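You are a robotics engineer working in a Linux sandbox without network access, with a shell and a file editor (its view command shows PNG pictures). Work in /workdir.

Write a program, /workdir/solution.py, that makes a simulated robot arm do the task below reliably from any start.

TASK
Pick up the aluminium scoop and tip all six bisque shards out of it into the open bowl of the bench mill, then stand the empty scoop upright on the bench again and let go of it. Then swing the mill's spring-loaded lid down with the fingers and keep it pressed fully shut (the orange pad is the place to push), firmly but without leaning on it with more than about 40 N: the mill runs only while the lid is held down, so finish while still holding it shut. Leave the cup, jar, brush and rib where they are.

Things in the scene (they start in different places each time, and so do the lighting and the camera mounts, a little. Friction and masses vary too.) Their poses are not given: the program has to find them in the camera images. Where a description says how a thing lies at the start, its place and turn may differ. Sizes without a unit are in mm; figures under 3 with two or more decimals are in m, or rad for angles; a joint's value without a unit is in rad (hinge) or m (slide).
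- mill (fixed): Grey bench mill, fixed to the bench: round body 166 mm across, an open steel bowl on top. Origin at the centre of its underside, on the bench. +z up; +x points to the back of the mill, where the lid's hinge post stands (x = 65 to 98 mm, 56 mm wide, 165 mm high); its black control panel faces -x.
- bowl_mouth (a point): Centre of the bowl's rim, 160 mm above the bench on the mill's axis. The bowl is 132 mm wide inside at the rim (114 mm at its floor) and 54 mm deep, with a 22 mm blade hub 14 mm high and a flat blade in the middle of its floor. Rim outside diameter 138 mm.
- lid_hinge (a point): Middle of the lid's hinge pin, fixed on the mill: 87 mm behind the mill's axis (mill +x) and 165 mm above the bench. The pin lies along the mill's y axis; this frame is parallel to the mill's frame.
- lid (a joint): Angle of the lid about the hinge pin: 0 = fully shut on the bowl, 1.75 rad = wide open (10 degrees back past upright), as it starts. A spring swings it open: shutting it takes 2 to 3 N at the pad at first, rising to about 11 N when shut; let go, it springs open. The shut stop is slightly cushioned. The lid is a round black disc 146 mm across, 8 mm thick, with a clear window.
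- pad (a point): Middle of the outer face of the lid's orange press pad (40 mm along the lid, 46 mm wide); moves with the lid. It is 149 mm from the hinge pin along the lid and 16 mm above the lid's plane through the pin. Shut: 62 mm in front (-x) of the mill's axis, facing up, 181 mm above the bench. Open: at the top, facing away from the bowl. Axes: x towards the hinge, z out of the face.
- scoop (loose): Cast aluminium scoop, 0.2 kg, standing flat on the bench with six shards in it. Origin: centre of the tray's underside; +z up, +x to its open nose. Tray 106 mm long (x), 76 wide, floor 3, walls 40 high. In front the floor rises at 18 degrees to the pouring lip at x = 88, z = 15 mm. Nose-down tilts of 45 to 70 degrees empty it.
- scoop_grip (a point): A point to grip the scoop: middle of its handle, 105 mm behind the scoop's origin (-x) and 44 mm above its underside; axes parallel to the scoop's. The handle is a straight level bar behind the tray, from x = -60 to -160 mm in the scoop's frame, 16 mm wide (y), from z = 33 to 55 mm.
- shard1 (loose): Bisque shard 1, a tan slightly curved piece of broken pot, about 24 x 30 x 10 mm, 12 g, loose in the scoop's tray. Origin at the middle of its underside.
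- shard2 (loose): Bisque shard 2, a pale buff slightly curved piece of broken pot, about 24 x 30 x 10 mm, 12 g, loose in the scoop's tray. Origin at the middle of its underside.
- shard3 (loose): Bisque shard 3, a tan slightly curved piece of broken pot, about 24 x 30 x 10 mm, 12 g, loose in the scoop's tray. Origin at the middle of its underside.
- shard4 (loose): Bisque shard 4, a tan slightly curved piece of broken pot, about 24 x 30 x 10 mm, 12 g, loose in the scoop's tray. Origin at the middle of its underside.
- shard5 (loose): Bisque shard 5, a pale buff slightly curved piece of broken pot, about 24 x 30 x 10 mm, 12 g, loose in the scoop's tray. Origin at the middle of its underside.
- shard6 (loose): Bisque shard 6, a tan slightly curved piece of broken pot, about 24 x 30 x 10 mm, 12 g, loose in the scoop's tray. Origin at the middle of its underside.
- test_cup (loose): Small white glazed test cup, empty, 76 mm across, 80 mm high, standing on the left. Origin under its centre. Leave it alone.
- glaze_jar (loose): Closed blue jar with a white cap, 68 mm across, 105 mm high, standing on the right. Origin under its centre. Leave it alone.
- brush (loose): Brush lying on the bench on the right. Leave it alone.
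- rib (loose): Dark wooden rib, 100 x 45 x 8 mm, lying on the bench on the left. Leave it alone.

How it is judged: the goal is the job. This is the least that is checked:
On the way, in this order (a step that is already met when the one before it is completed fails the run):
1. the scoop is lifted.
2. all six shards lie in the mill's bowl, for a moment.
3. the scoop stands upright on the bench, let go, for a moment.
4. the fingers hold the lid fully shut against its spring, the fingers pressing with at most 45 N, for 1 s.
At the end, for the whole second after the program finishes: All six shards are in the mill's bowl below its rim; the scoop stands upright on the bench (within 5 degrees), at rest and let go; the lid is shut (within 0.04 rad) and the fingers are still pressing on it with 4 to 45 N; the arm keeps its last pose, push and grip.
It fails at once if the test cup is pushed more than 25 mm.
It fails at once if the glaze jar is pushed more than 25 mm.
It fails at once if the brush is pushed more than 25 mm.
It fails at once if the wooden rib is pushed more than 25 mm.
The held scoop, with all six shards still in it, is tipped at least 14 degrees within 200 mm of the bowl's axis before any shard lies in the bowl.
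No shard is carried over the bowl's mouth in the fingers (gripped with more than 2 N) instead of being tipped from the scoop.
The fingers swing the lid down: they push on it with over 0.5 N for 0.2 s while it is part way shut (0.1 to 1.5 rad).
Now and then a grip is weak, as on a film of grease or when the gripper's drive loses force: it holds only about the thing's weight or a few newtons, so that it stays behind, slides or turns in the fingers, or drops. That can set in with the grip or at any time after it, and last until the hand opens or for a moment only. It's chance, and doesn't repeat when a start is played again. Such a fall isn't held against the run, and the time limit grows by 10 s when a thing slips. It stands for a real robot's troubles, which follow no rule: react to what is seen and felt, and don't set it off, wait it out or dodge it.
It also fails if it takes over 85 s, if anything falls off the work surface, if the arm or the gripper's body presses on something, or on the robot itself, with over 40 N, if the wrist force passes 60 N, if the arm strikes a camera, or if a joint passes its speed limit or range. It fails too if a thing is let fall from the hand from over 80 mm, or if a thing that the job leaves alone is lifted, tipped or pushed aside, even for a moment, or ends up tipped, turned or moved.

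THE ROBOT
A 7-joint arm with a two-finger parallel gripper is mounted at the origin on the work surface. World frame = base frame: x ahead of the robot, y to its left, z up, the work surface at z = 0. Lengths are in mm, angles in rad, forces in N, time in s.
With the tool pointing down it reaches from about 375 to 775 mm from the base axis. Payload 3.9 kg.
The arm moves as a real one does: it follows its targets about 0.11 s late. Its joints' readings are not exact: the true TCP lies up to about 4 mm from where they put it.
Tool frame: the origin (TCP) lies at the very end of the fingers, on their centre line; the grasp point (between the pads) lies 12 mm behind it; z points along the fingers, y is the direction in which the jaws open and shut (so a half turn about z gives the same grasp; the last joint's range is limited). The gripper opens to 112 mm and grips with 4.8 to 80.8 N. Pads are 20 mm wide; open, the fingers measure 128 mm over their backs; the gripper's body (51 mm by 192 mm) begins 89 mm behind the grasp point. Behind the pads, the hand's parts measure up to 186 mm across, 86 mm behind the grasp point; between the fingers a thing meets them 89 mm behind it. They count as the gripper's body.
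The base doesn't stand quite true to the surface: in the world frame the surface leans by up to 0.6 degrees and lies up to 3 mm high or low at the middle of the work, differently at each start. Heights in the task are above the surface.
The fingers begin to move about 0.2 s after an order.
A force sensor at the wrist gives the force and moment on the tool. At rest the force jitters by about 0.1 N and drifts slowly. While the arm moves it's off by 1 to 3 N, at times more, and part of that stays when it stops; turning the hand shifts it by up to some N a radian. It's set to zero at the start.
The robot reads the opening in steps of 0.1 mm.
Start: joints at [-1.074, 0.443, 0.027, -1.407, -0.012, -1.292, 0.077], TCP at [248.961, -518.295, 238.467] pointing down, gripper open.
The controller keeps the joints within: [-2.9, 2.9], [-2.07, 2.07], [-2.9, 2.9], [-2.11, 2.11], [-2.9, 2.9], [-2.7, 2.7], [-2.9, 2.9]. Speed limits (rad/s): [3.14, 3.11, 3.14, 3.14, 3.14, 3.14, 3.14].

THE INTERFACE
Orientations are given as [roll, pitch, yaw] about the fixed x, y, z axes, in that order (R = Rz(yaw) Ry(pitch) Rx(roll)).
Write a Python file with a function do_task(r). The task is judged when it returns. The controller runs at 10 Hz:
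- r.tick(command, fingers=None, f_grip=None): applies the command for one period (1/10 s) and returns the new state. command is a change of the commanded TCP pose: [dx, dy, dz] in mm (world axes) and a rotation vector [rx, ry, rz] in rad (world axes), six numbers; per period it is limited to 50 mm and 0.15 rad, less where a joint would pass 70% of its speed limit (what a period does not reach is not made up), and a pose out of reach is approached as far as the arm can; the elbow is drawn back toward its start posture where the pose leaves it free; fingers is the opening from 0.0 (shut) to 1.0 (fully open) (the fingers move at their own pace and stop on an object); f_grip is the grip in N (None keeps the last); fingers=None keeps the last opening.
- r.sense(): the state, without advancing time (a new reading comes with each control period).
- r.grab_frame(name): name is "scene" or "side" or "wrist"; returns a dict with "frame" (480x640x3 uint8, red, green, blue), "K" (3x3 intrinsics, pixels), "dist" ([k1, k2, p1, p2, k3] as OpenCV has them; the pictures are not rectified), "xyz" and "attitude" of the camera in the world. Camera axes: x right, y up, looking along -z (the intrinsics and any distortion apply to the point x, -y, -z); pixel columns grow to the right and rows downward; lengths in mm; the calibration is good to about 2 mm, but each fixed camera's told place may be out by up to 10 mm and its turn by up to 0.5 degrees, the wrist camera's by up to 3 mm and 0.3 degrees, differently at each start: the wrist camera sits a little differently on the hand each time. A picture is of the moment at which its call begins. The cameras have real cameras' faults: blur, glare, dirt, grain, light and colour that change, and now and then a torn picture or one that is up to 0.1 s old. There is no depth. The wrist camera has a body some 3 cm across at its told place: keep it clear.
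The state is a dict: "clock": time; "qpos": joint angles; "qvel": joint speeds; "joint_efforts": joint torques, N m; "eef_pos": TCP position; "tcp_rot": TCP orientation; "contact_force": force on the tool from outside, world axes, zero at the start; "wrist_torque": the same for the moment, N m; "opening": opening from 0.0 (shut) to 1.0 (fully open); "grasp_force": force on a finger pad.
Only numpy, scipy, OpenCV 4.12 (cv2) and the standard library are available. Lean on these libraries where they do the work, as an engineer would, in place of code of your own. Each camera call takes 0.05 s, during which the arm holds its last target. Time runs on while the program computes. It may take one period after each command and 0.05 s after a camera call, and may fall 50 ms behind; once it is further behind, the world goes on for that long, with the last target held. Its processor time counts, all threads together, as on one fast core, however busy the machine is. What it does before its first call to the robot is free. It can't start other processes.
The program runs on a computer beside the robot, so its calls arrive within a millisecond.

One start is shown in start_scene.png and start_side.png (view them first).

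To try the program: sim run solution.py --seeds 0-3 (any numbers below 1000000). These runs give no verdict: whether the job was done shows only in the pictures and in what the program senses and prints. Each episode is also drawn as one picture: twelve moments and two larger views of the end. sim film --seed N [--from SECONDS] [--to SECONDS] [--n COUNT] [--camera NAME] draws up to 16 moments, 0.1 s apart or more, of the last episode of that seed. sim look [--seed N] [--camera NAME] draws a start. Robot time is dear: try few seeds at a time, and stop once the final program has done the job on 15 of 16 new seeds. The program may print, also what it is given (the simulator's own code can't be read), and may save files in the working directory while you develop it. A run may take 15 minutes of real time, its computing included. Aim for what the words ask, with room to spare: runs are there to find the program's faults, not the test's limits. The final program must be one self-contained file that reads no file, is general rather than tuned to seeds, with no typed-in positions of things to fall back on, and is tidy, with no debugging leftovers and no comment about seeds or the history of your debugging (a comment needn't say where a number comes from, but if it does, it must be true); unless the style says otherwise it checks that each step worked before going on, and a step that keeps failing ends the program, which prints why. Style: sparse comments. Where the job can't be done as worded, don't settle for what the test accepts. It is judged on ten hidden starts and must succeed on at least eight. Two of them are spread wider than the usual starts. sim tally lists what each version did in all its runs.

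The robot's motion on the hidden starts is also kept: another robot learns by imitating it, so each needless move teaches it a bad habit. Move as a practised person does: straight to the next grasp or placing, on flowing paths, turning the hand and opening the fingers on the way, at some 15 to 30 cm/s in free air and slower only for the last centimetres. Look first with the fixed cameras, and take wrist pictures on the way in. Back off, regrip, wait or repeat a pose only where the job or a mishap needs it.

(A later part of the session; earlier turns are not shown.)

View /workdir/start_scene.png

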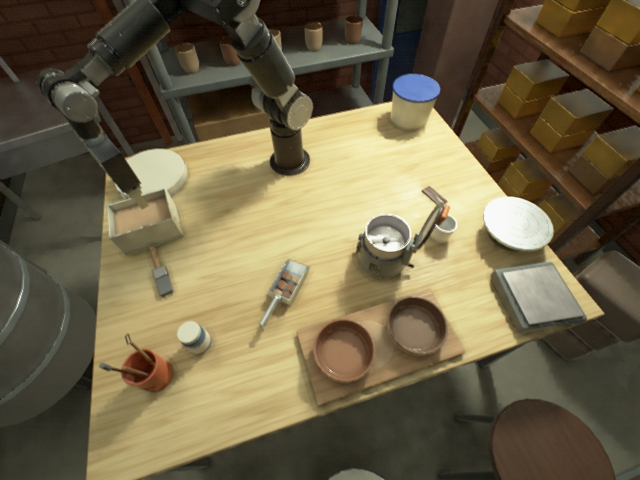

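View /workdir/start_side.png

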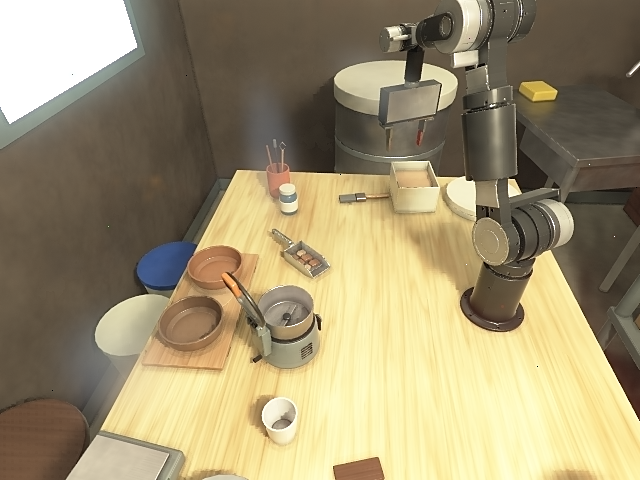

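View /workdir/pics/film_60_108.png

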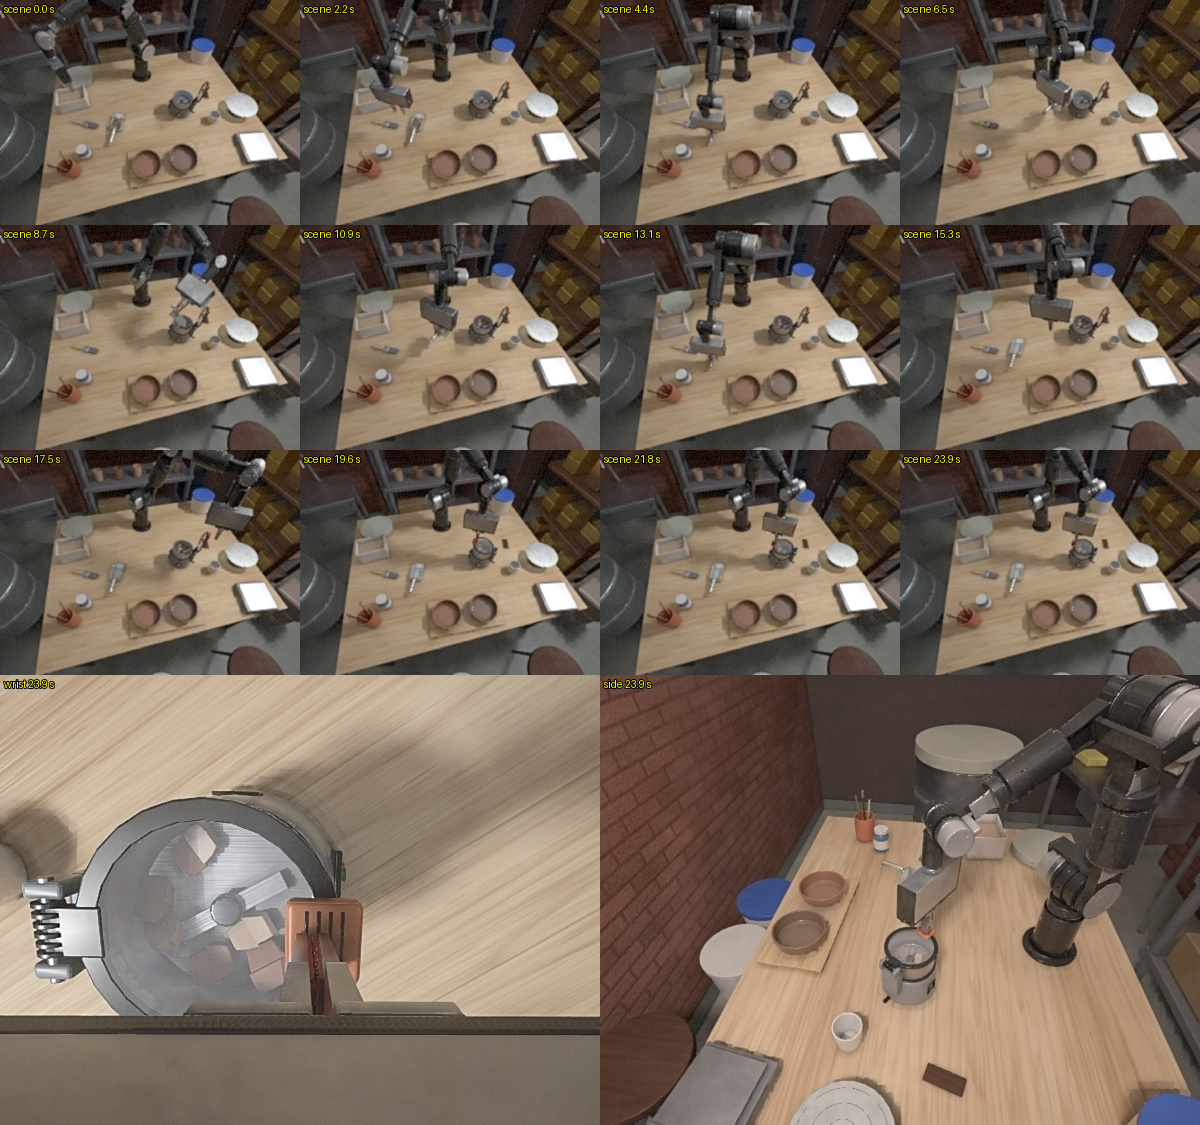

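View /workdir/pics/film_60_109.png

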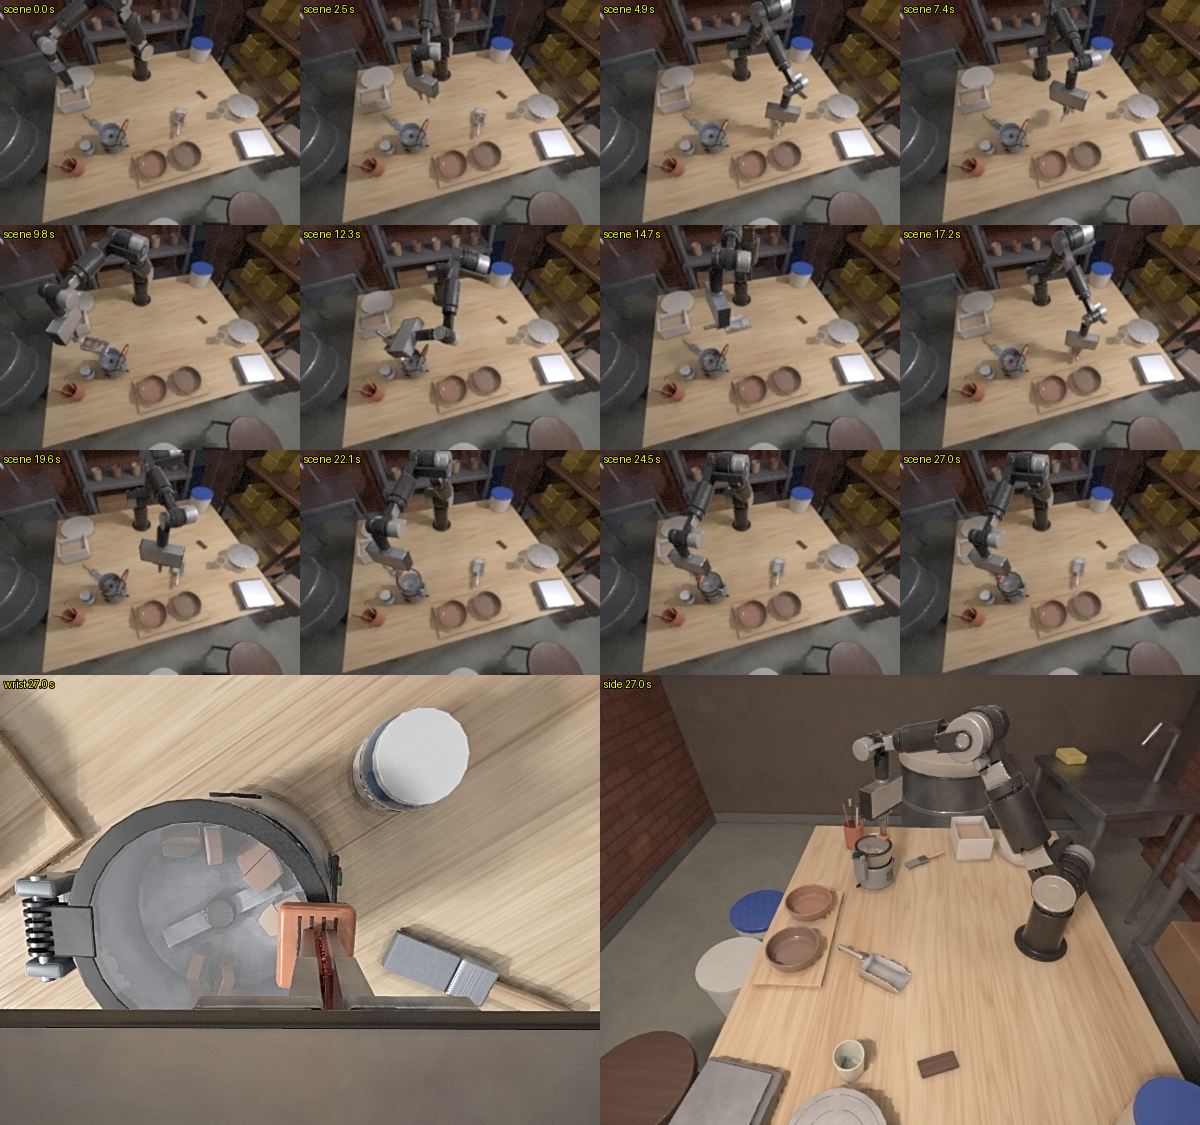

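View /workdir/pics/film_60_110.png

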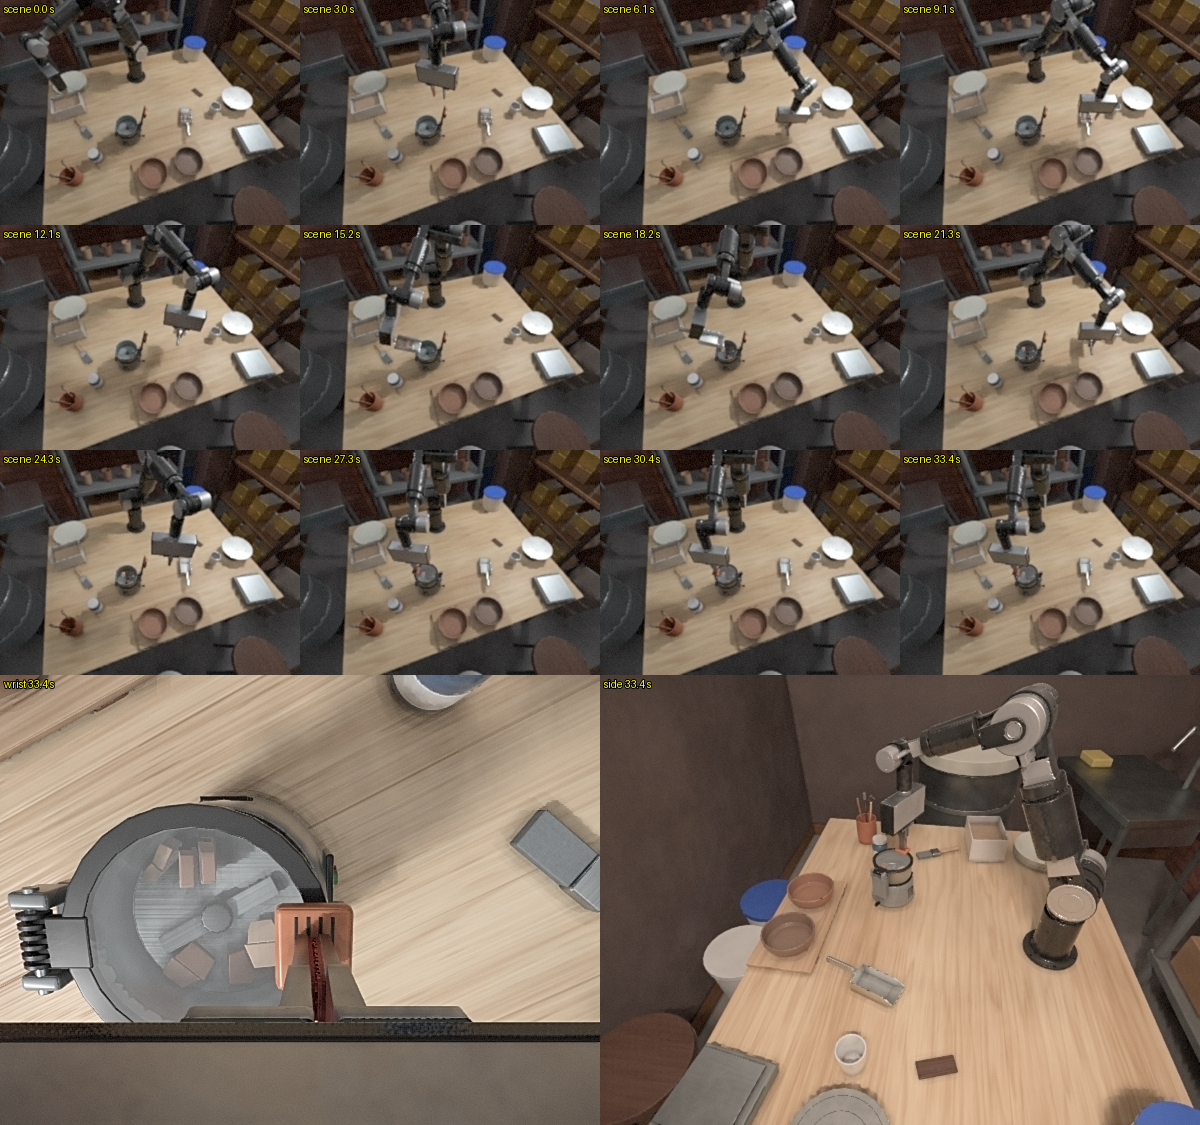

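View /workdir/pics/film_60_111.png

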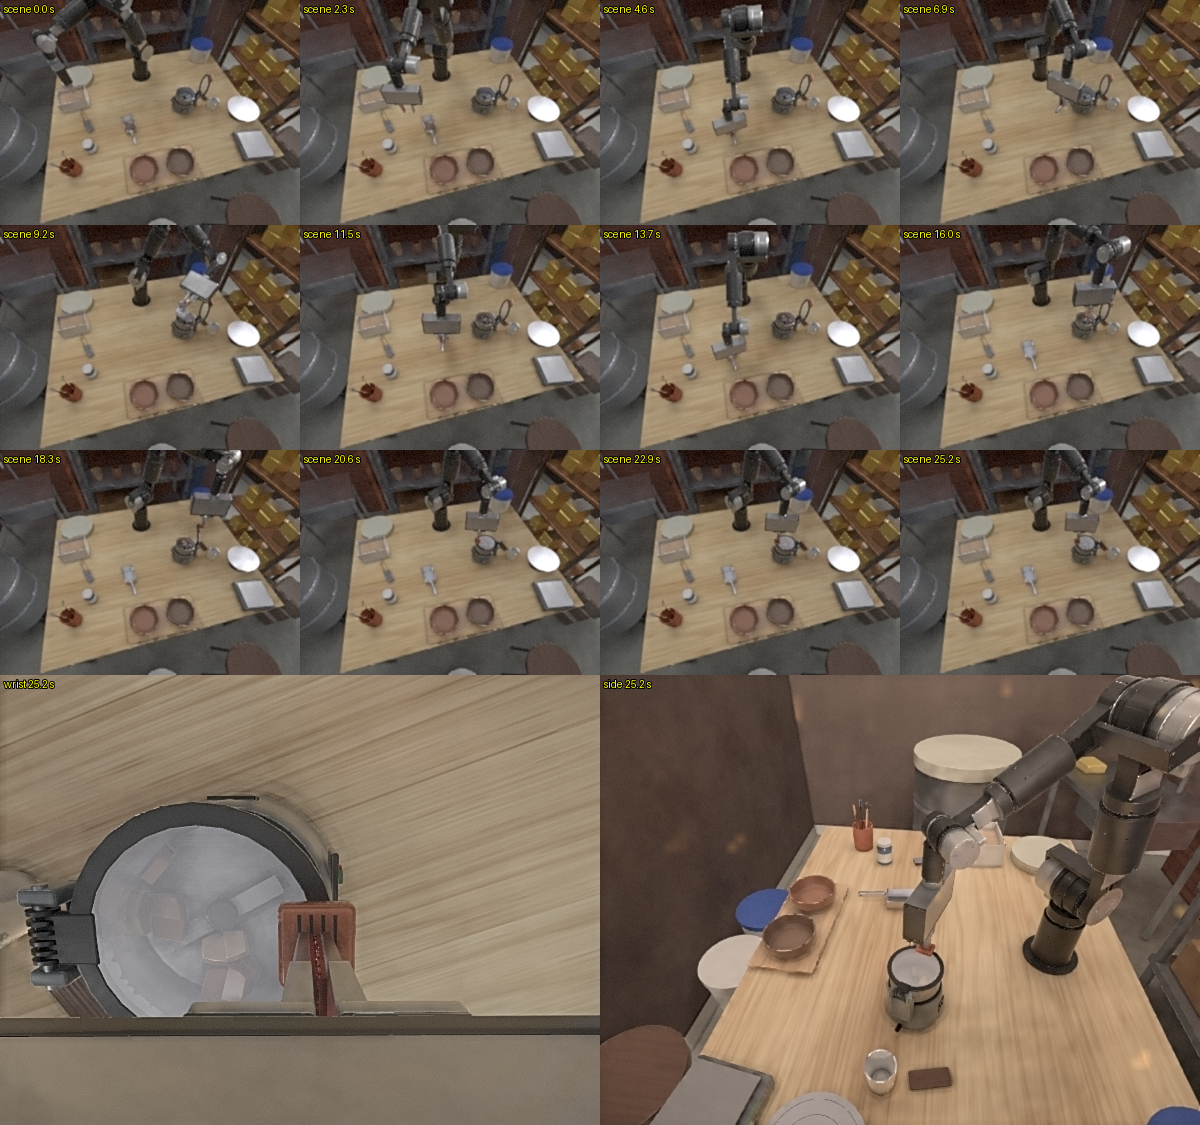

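```bash
cd /workdir && sim film --seed 110 --from 6.2 --to 7.7 --n 9 --camera side; sim film --seed 105 --from 16.2 --to 17.7 --n 4 --camera wrist; sim run solution.py --seeds 112-115; sim tally | tail -1
```

```text
picture: /workdir/pics/part_7_110.png
picture: /workdir/pics/part_8_105.png
seed 112: ran (31.07 s, 0.47 s of it while the program computed)
  peaks (forces smoothed over 0.04 s; joint_speed as a share of its limit): {'wrist_N': 28.4, 'joint_speed': 0.24}
  printed:
    Mishap: the scoop does not come up with the hand
    The scoop is empty and back on the bench, and the lid is held shut.
seed 113: ran (22.23 s, 0.48 s of it while the program computed)
  peaks (forces smoothed over 0.04 s; joint_speed as a share of its limit): {'wrist_N': 25.34, 'joint_speed': 0.59}
  printed:
    The scoop is empty and back on the bench, and the lid is held shut.
seed 114: ran (28.34 s, 0.49 s of it while the program computed)
  peaks (forces smoothed over 0.04 s; joint_speed as a share of its limit): {'wrist_N': 30.48, 'joint_speed': 0.29}
  printed:
    The scoop is empty and back on the bench, and the lid is held shut.
seed 115: ran (28.37 s, 0.53 s of it while the program computed)
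  peaks (forces smoothed over 0.04 s; joint_speed as a share of its limit): {'wrist_N': 27.93, 'joint_speed': 0.32}
  printed:
    The scoop is empty and back on the bench, and the lid is held shut.
seed 112 drawn, picture: /workdir/pics/film_64_112.png
seed 113 drawn, picture: /workdir/pics/film_64_113.png
seed 114 drawn, picture: /workdir/pics/film_64_114.png
seed 115 drawn, picture: /workdir/pics/film_64_115.png
4 run
version 20, solution.py as it stands: 16 runs, on seeds 100-115; peak wrist force 30 N, highest fall 44 mm, largest shift of a thing to be left alone 0 mm
```

View /workdir/pics/part_7_110.png

View /workdir/pics/part_8_105.png

View /workdir/pics/film_64_112.png

View /workdir/pics/film_64_113.png

View /workdir/pics/film_64_114.png

View /workdir/pics/film_64_115.png

```bash
cd /workdir && sim film --seed 112 --from 5.6 --to 7.8 --n 12 --camera wrist
```

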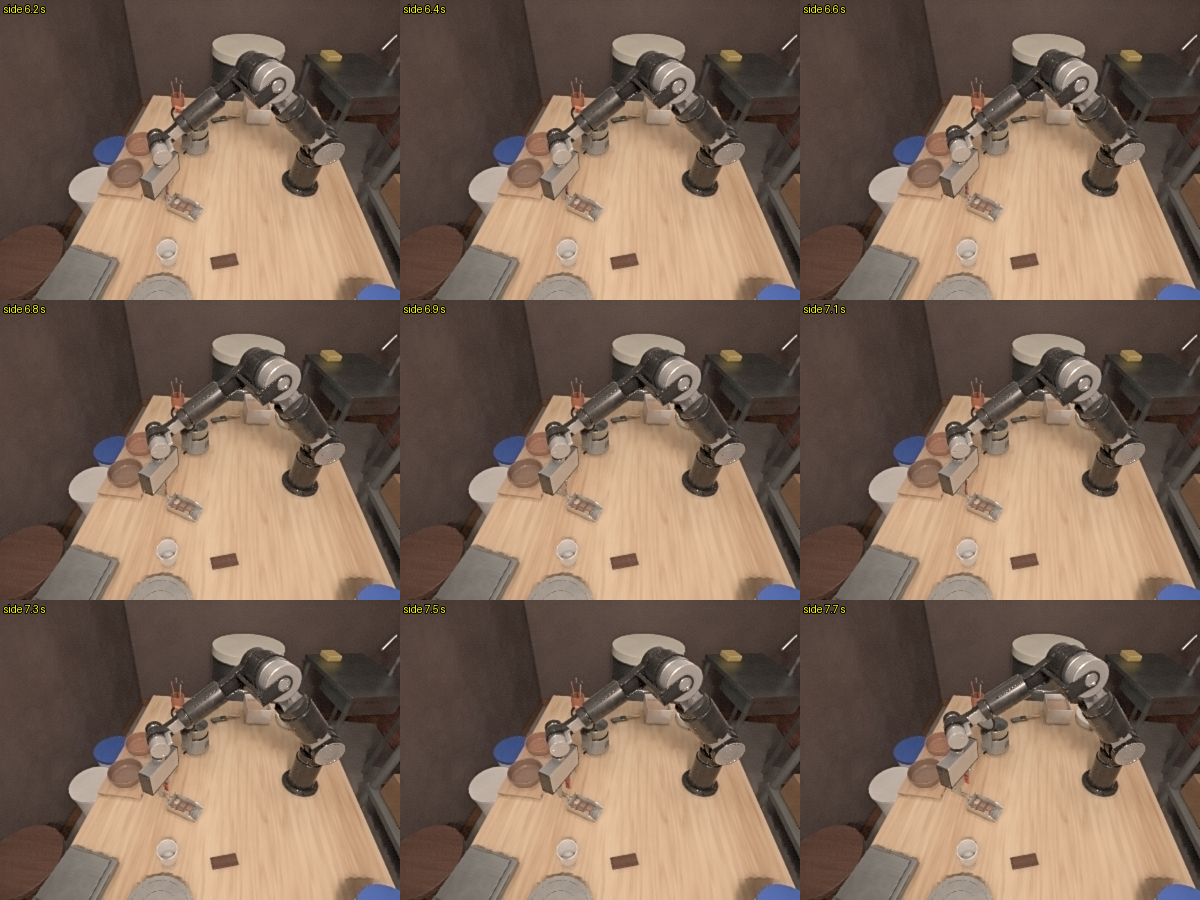

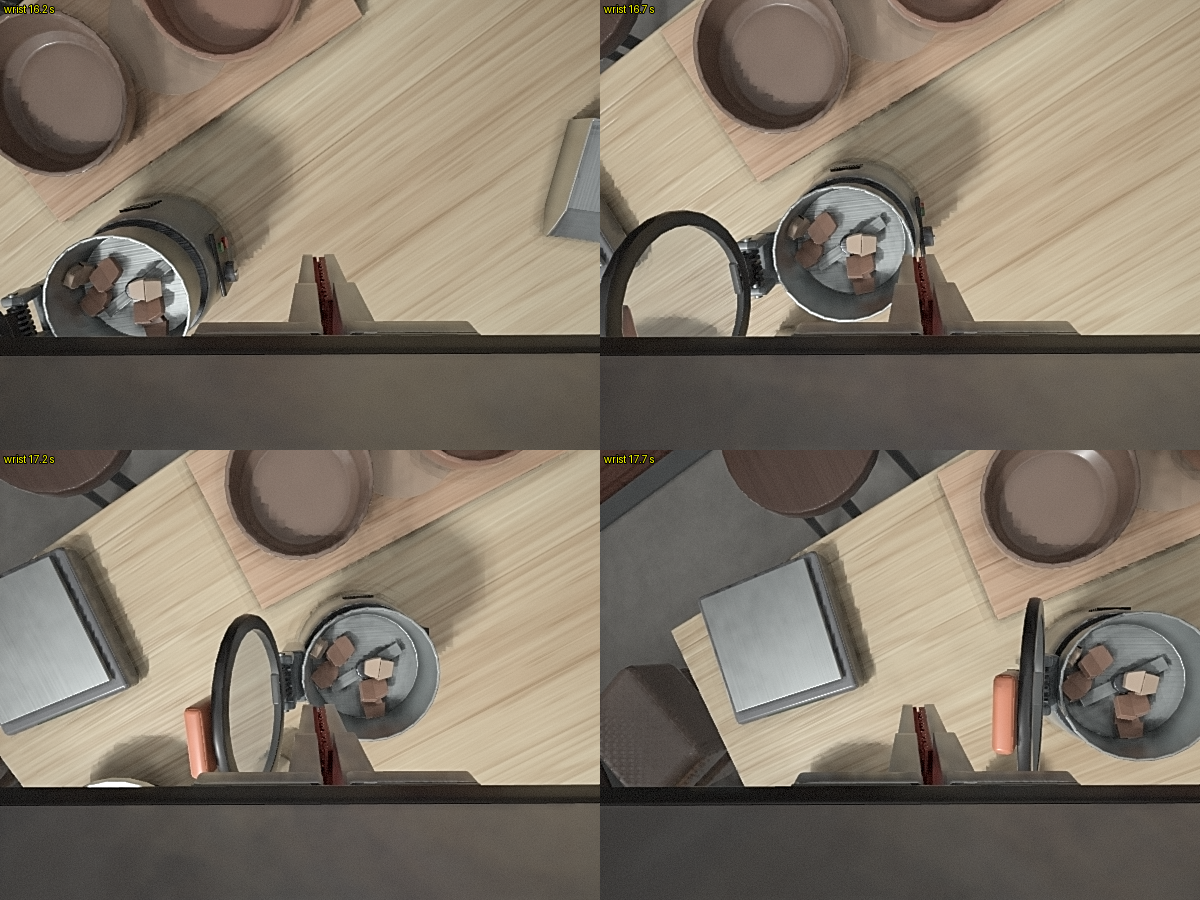

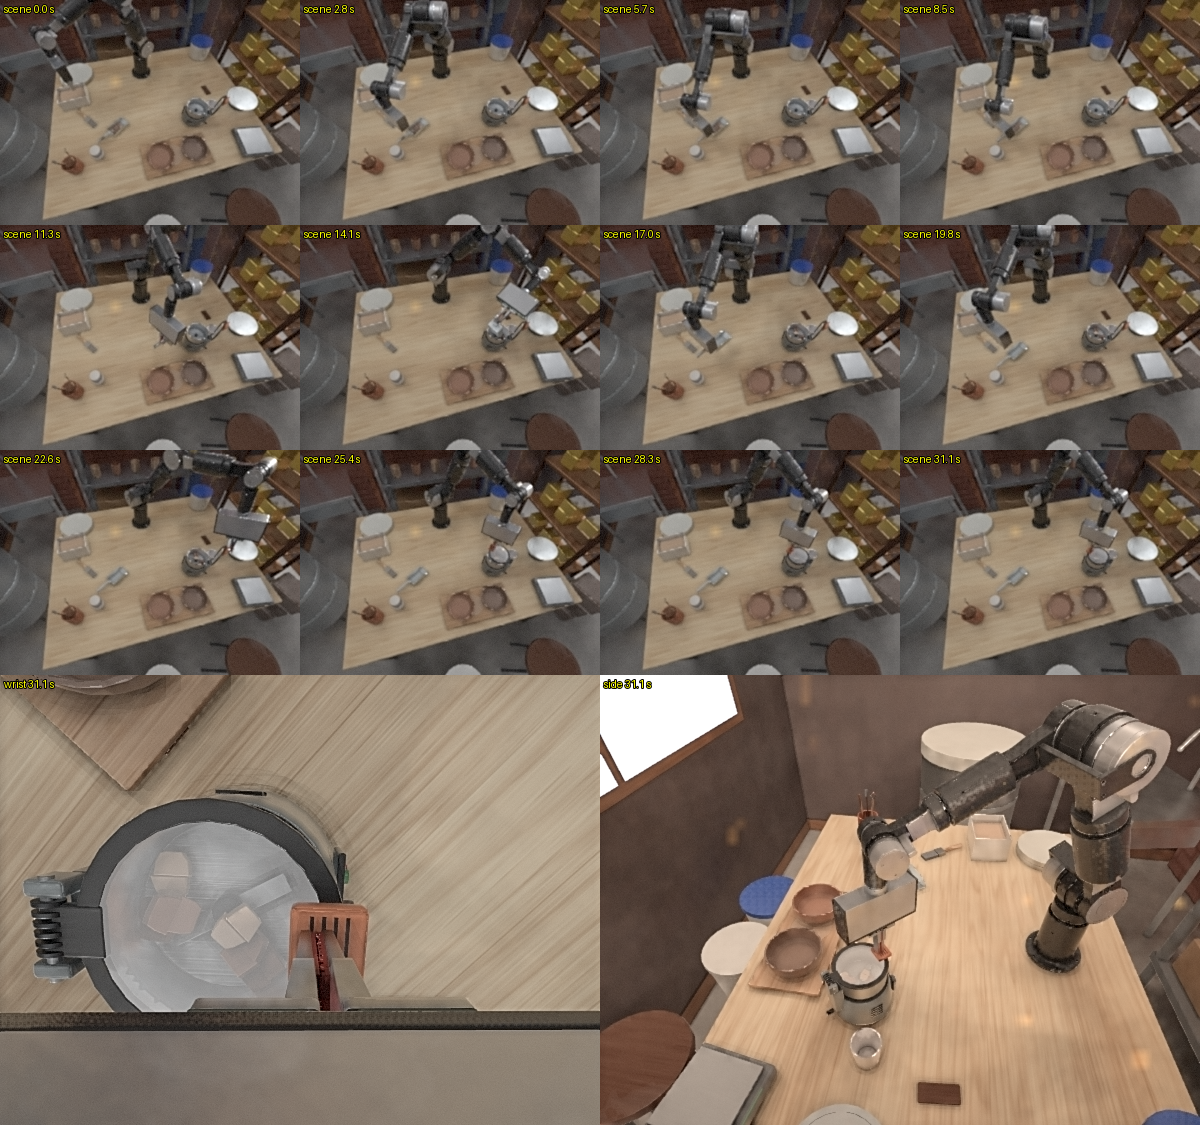

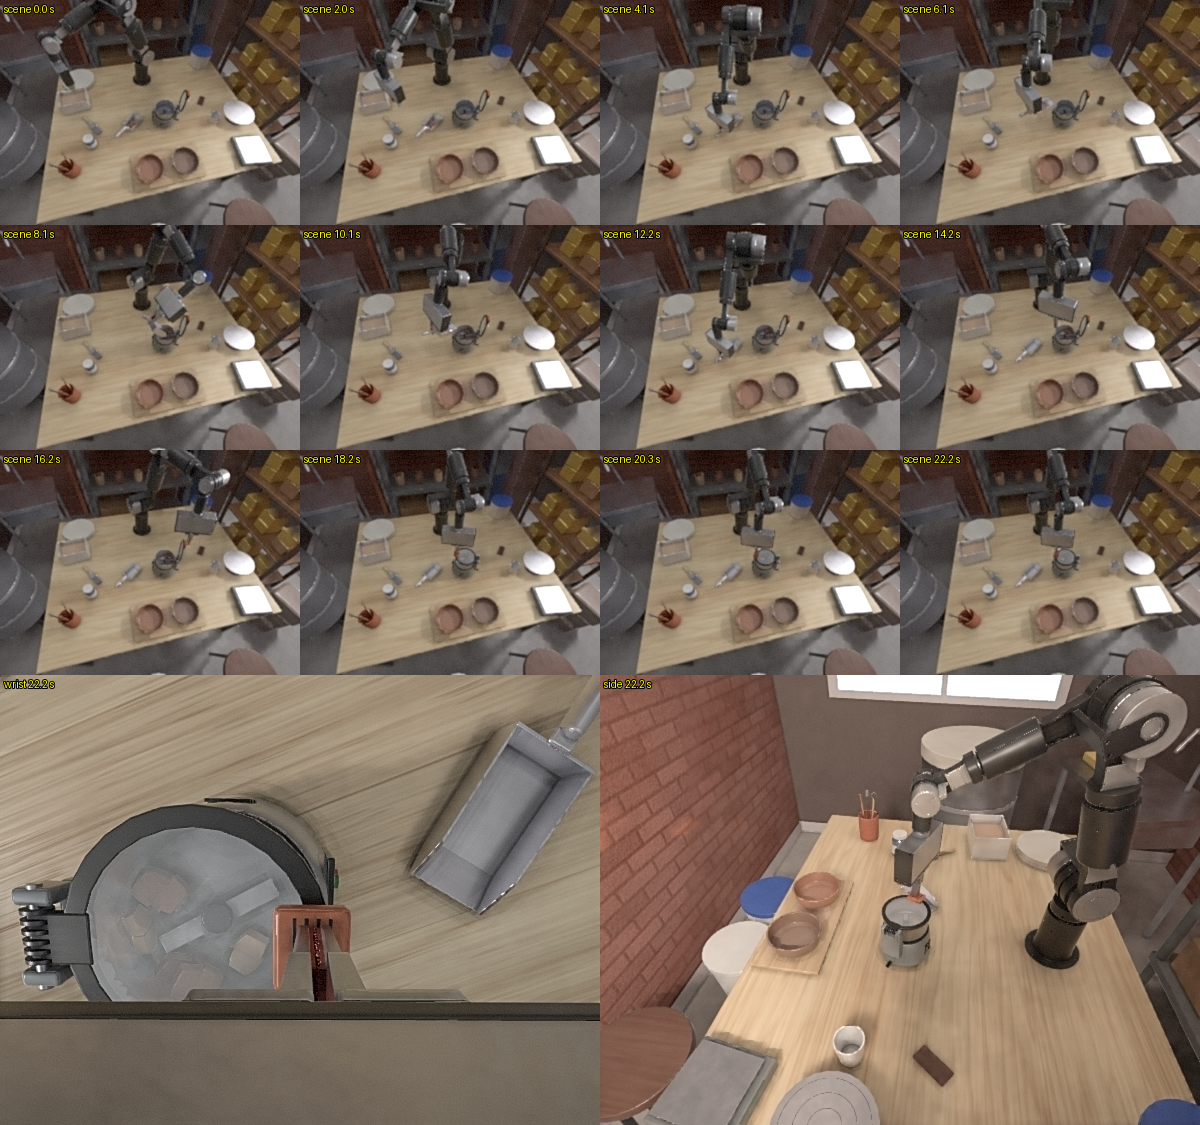

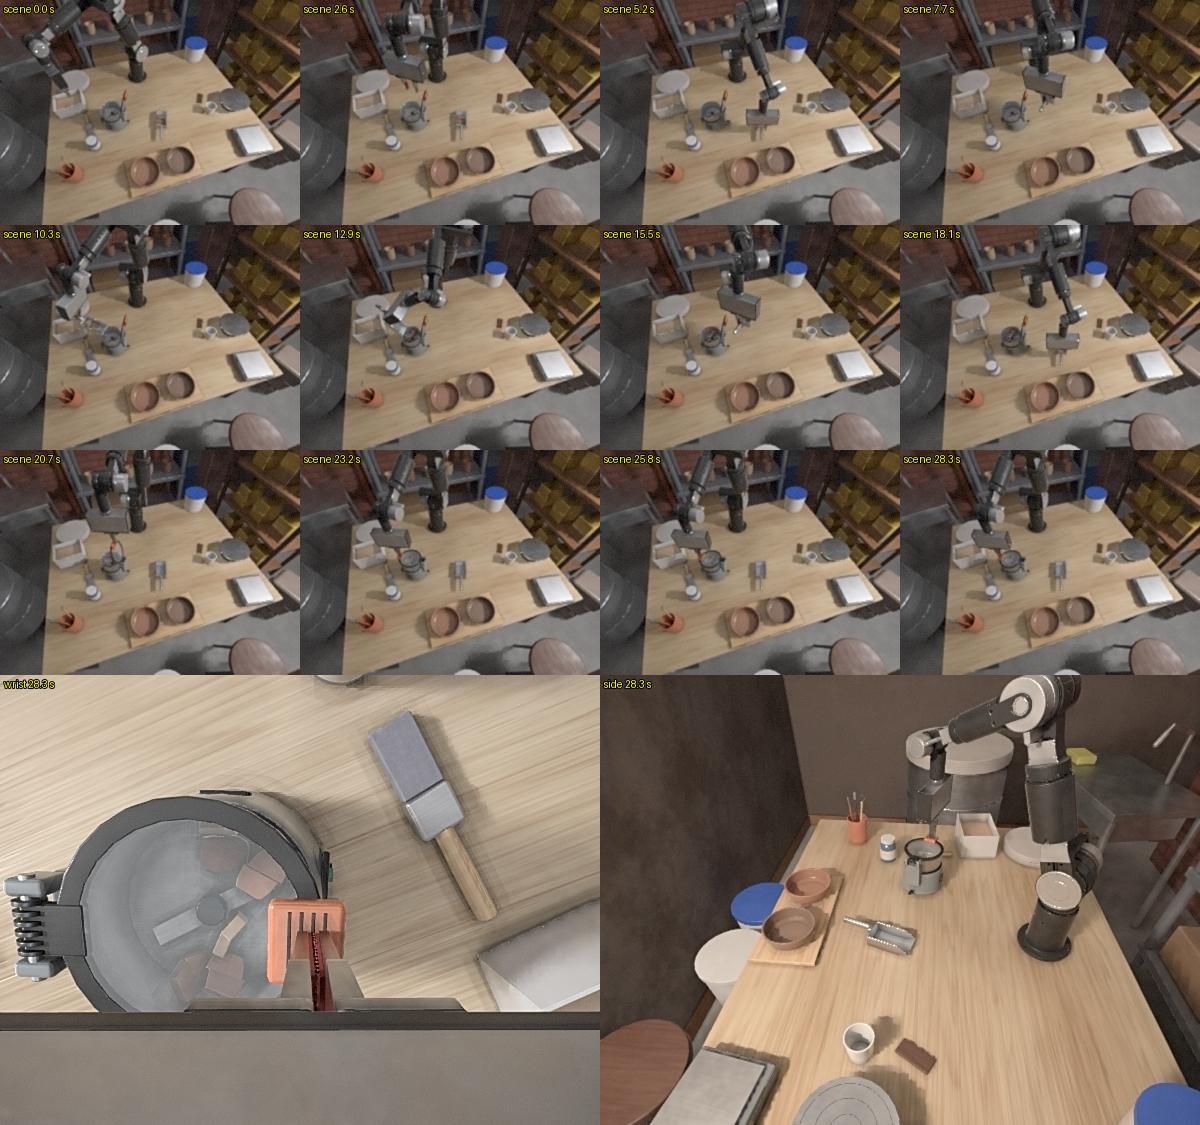

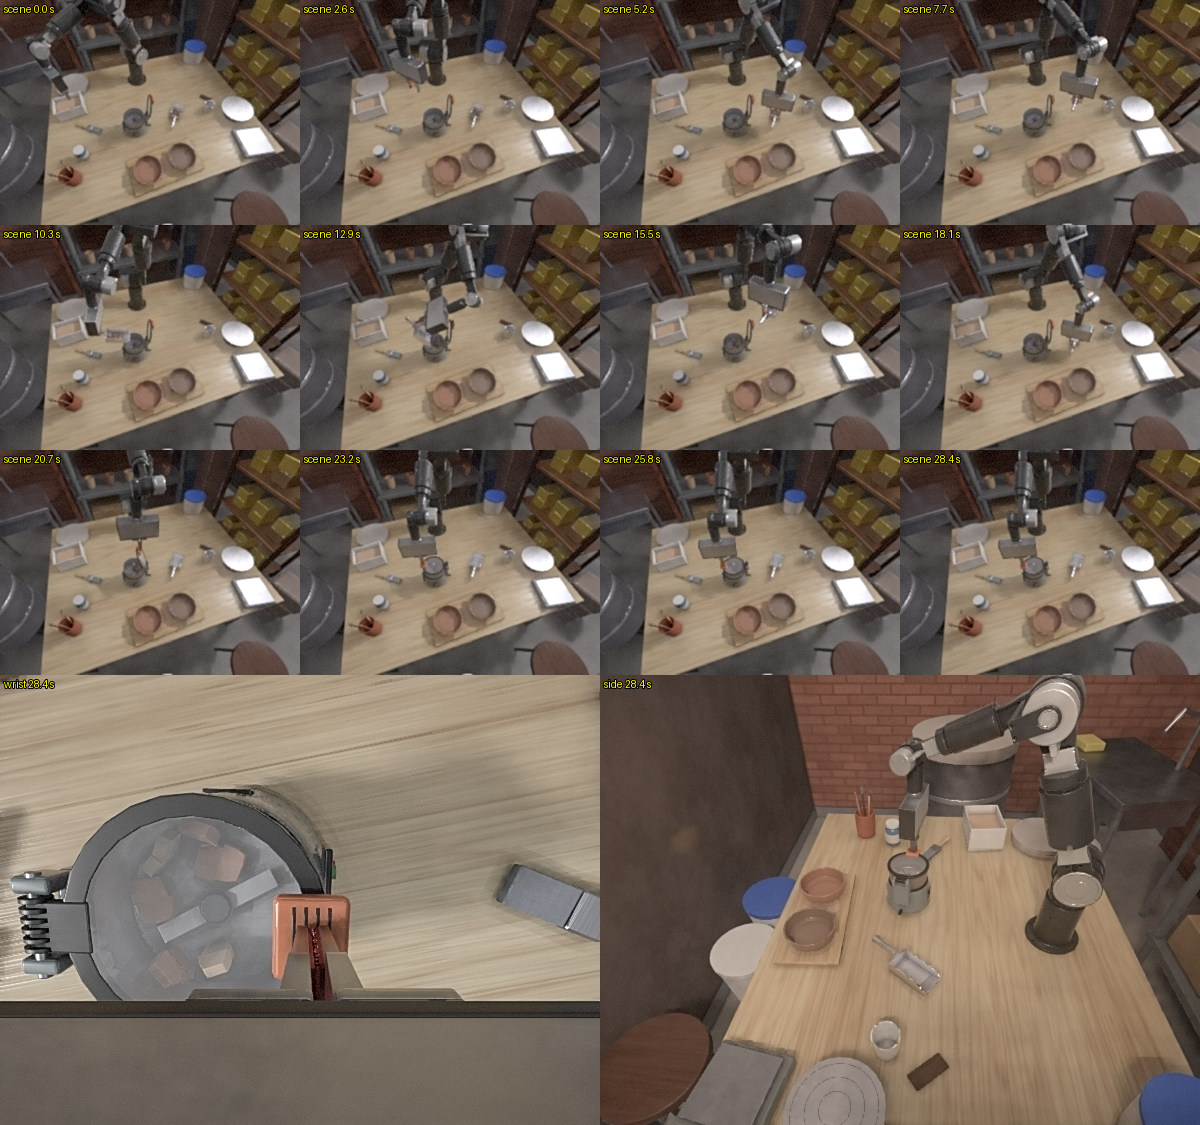

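```text
picture: /workdir/pics/part_9_112.png
```

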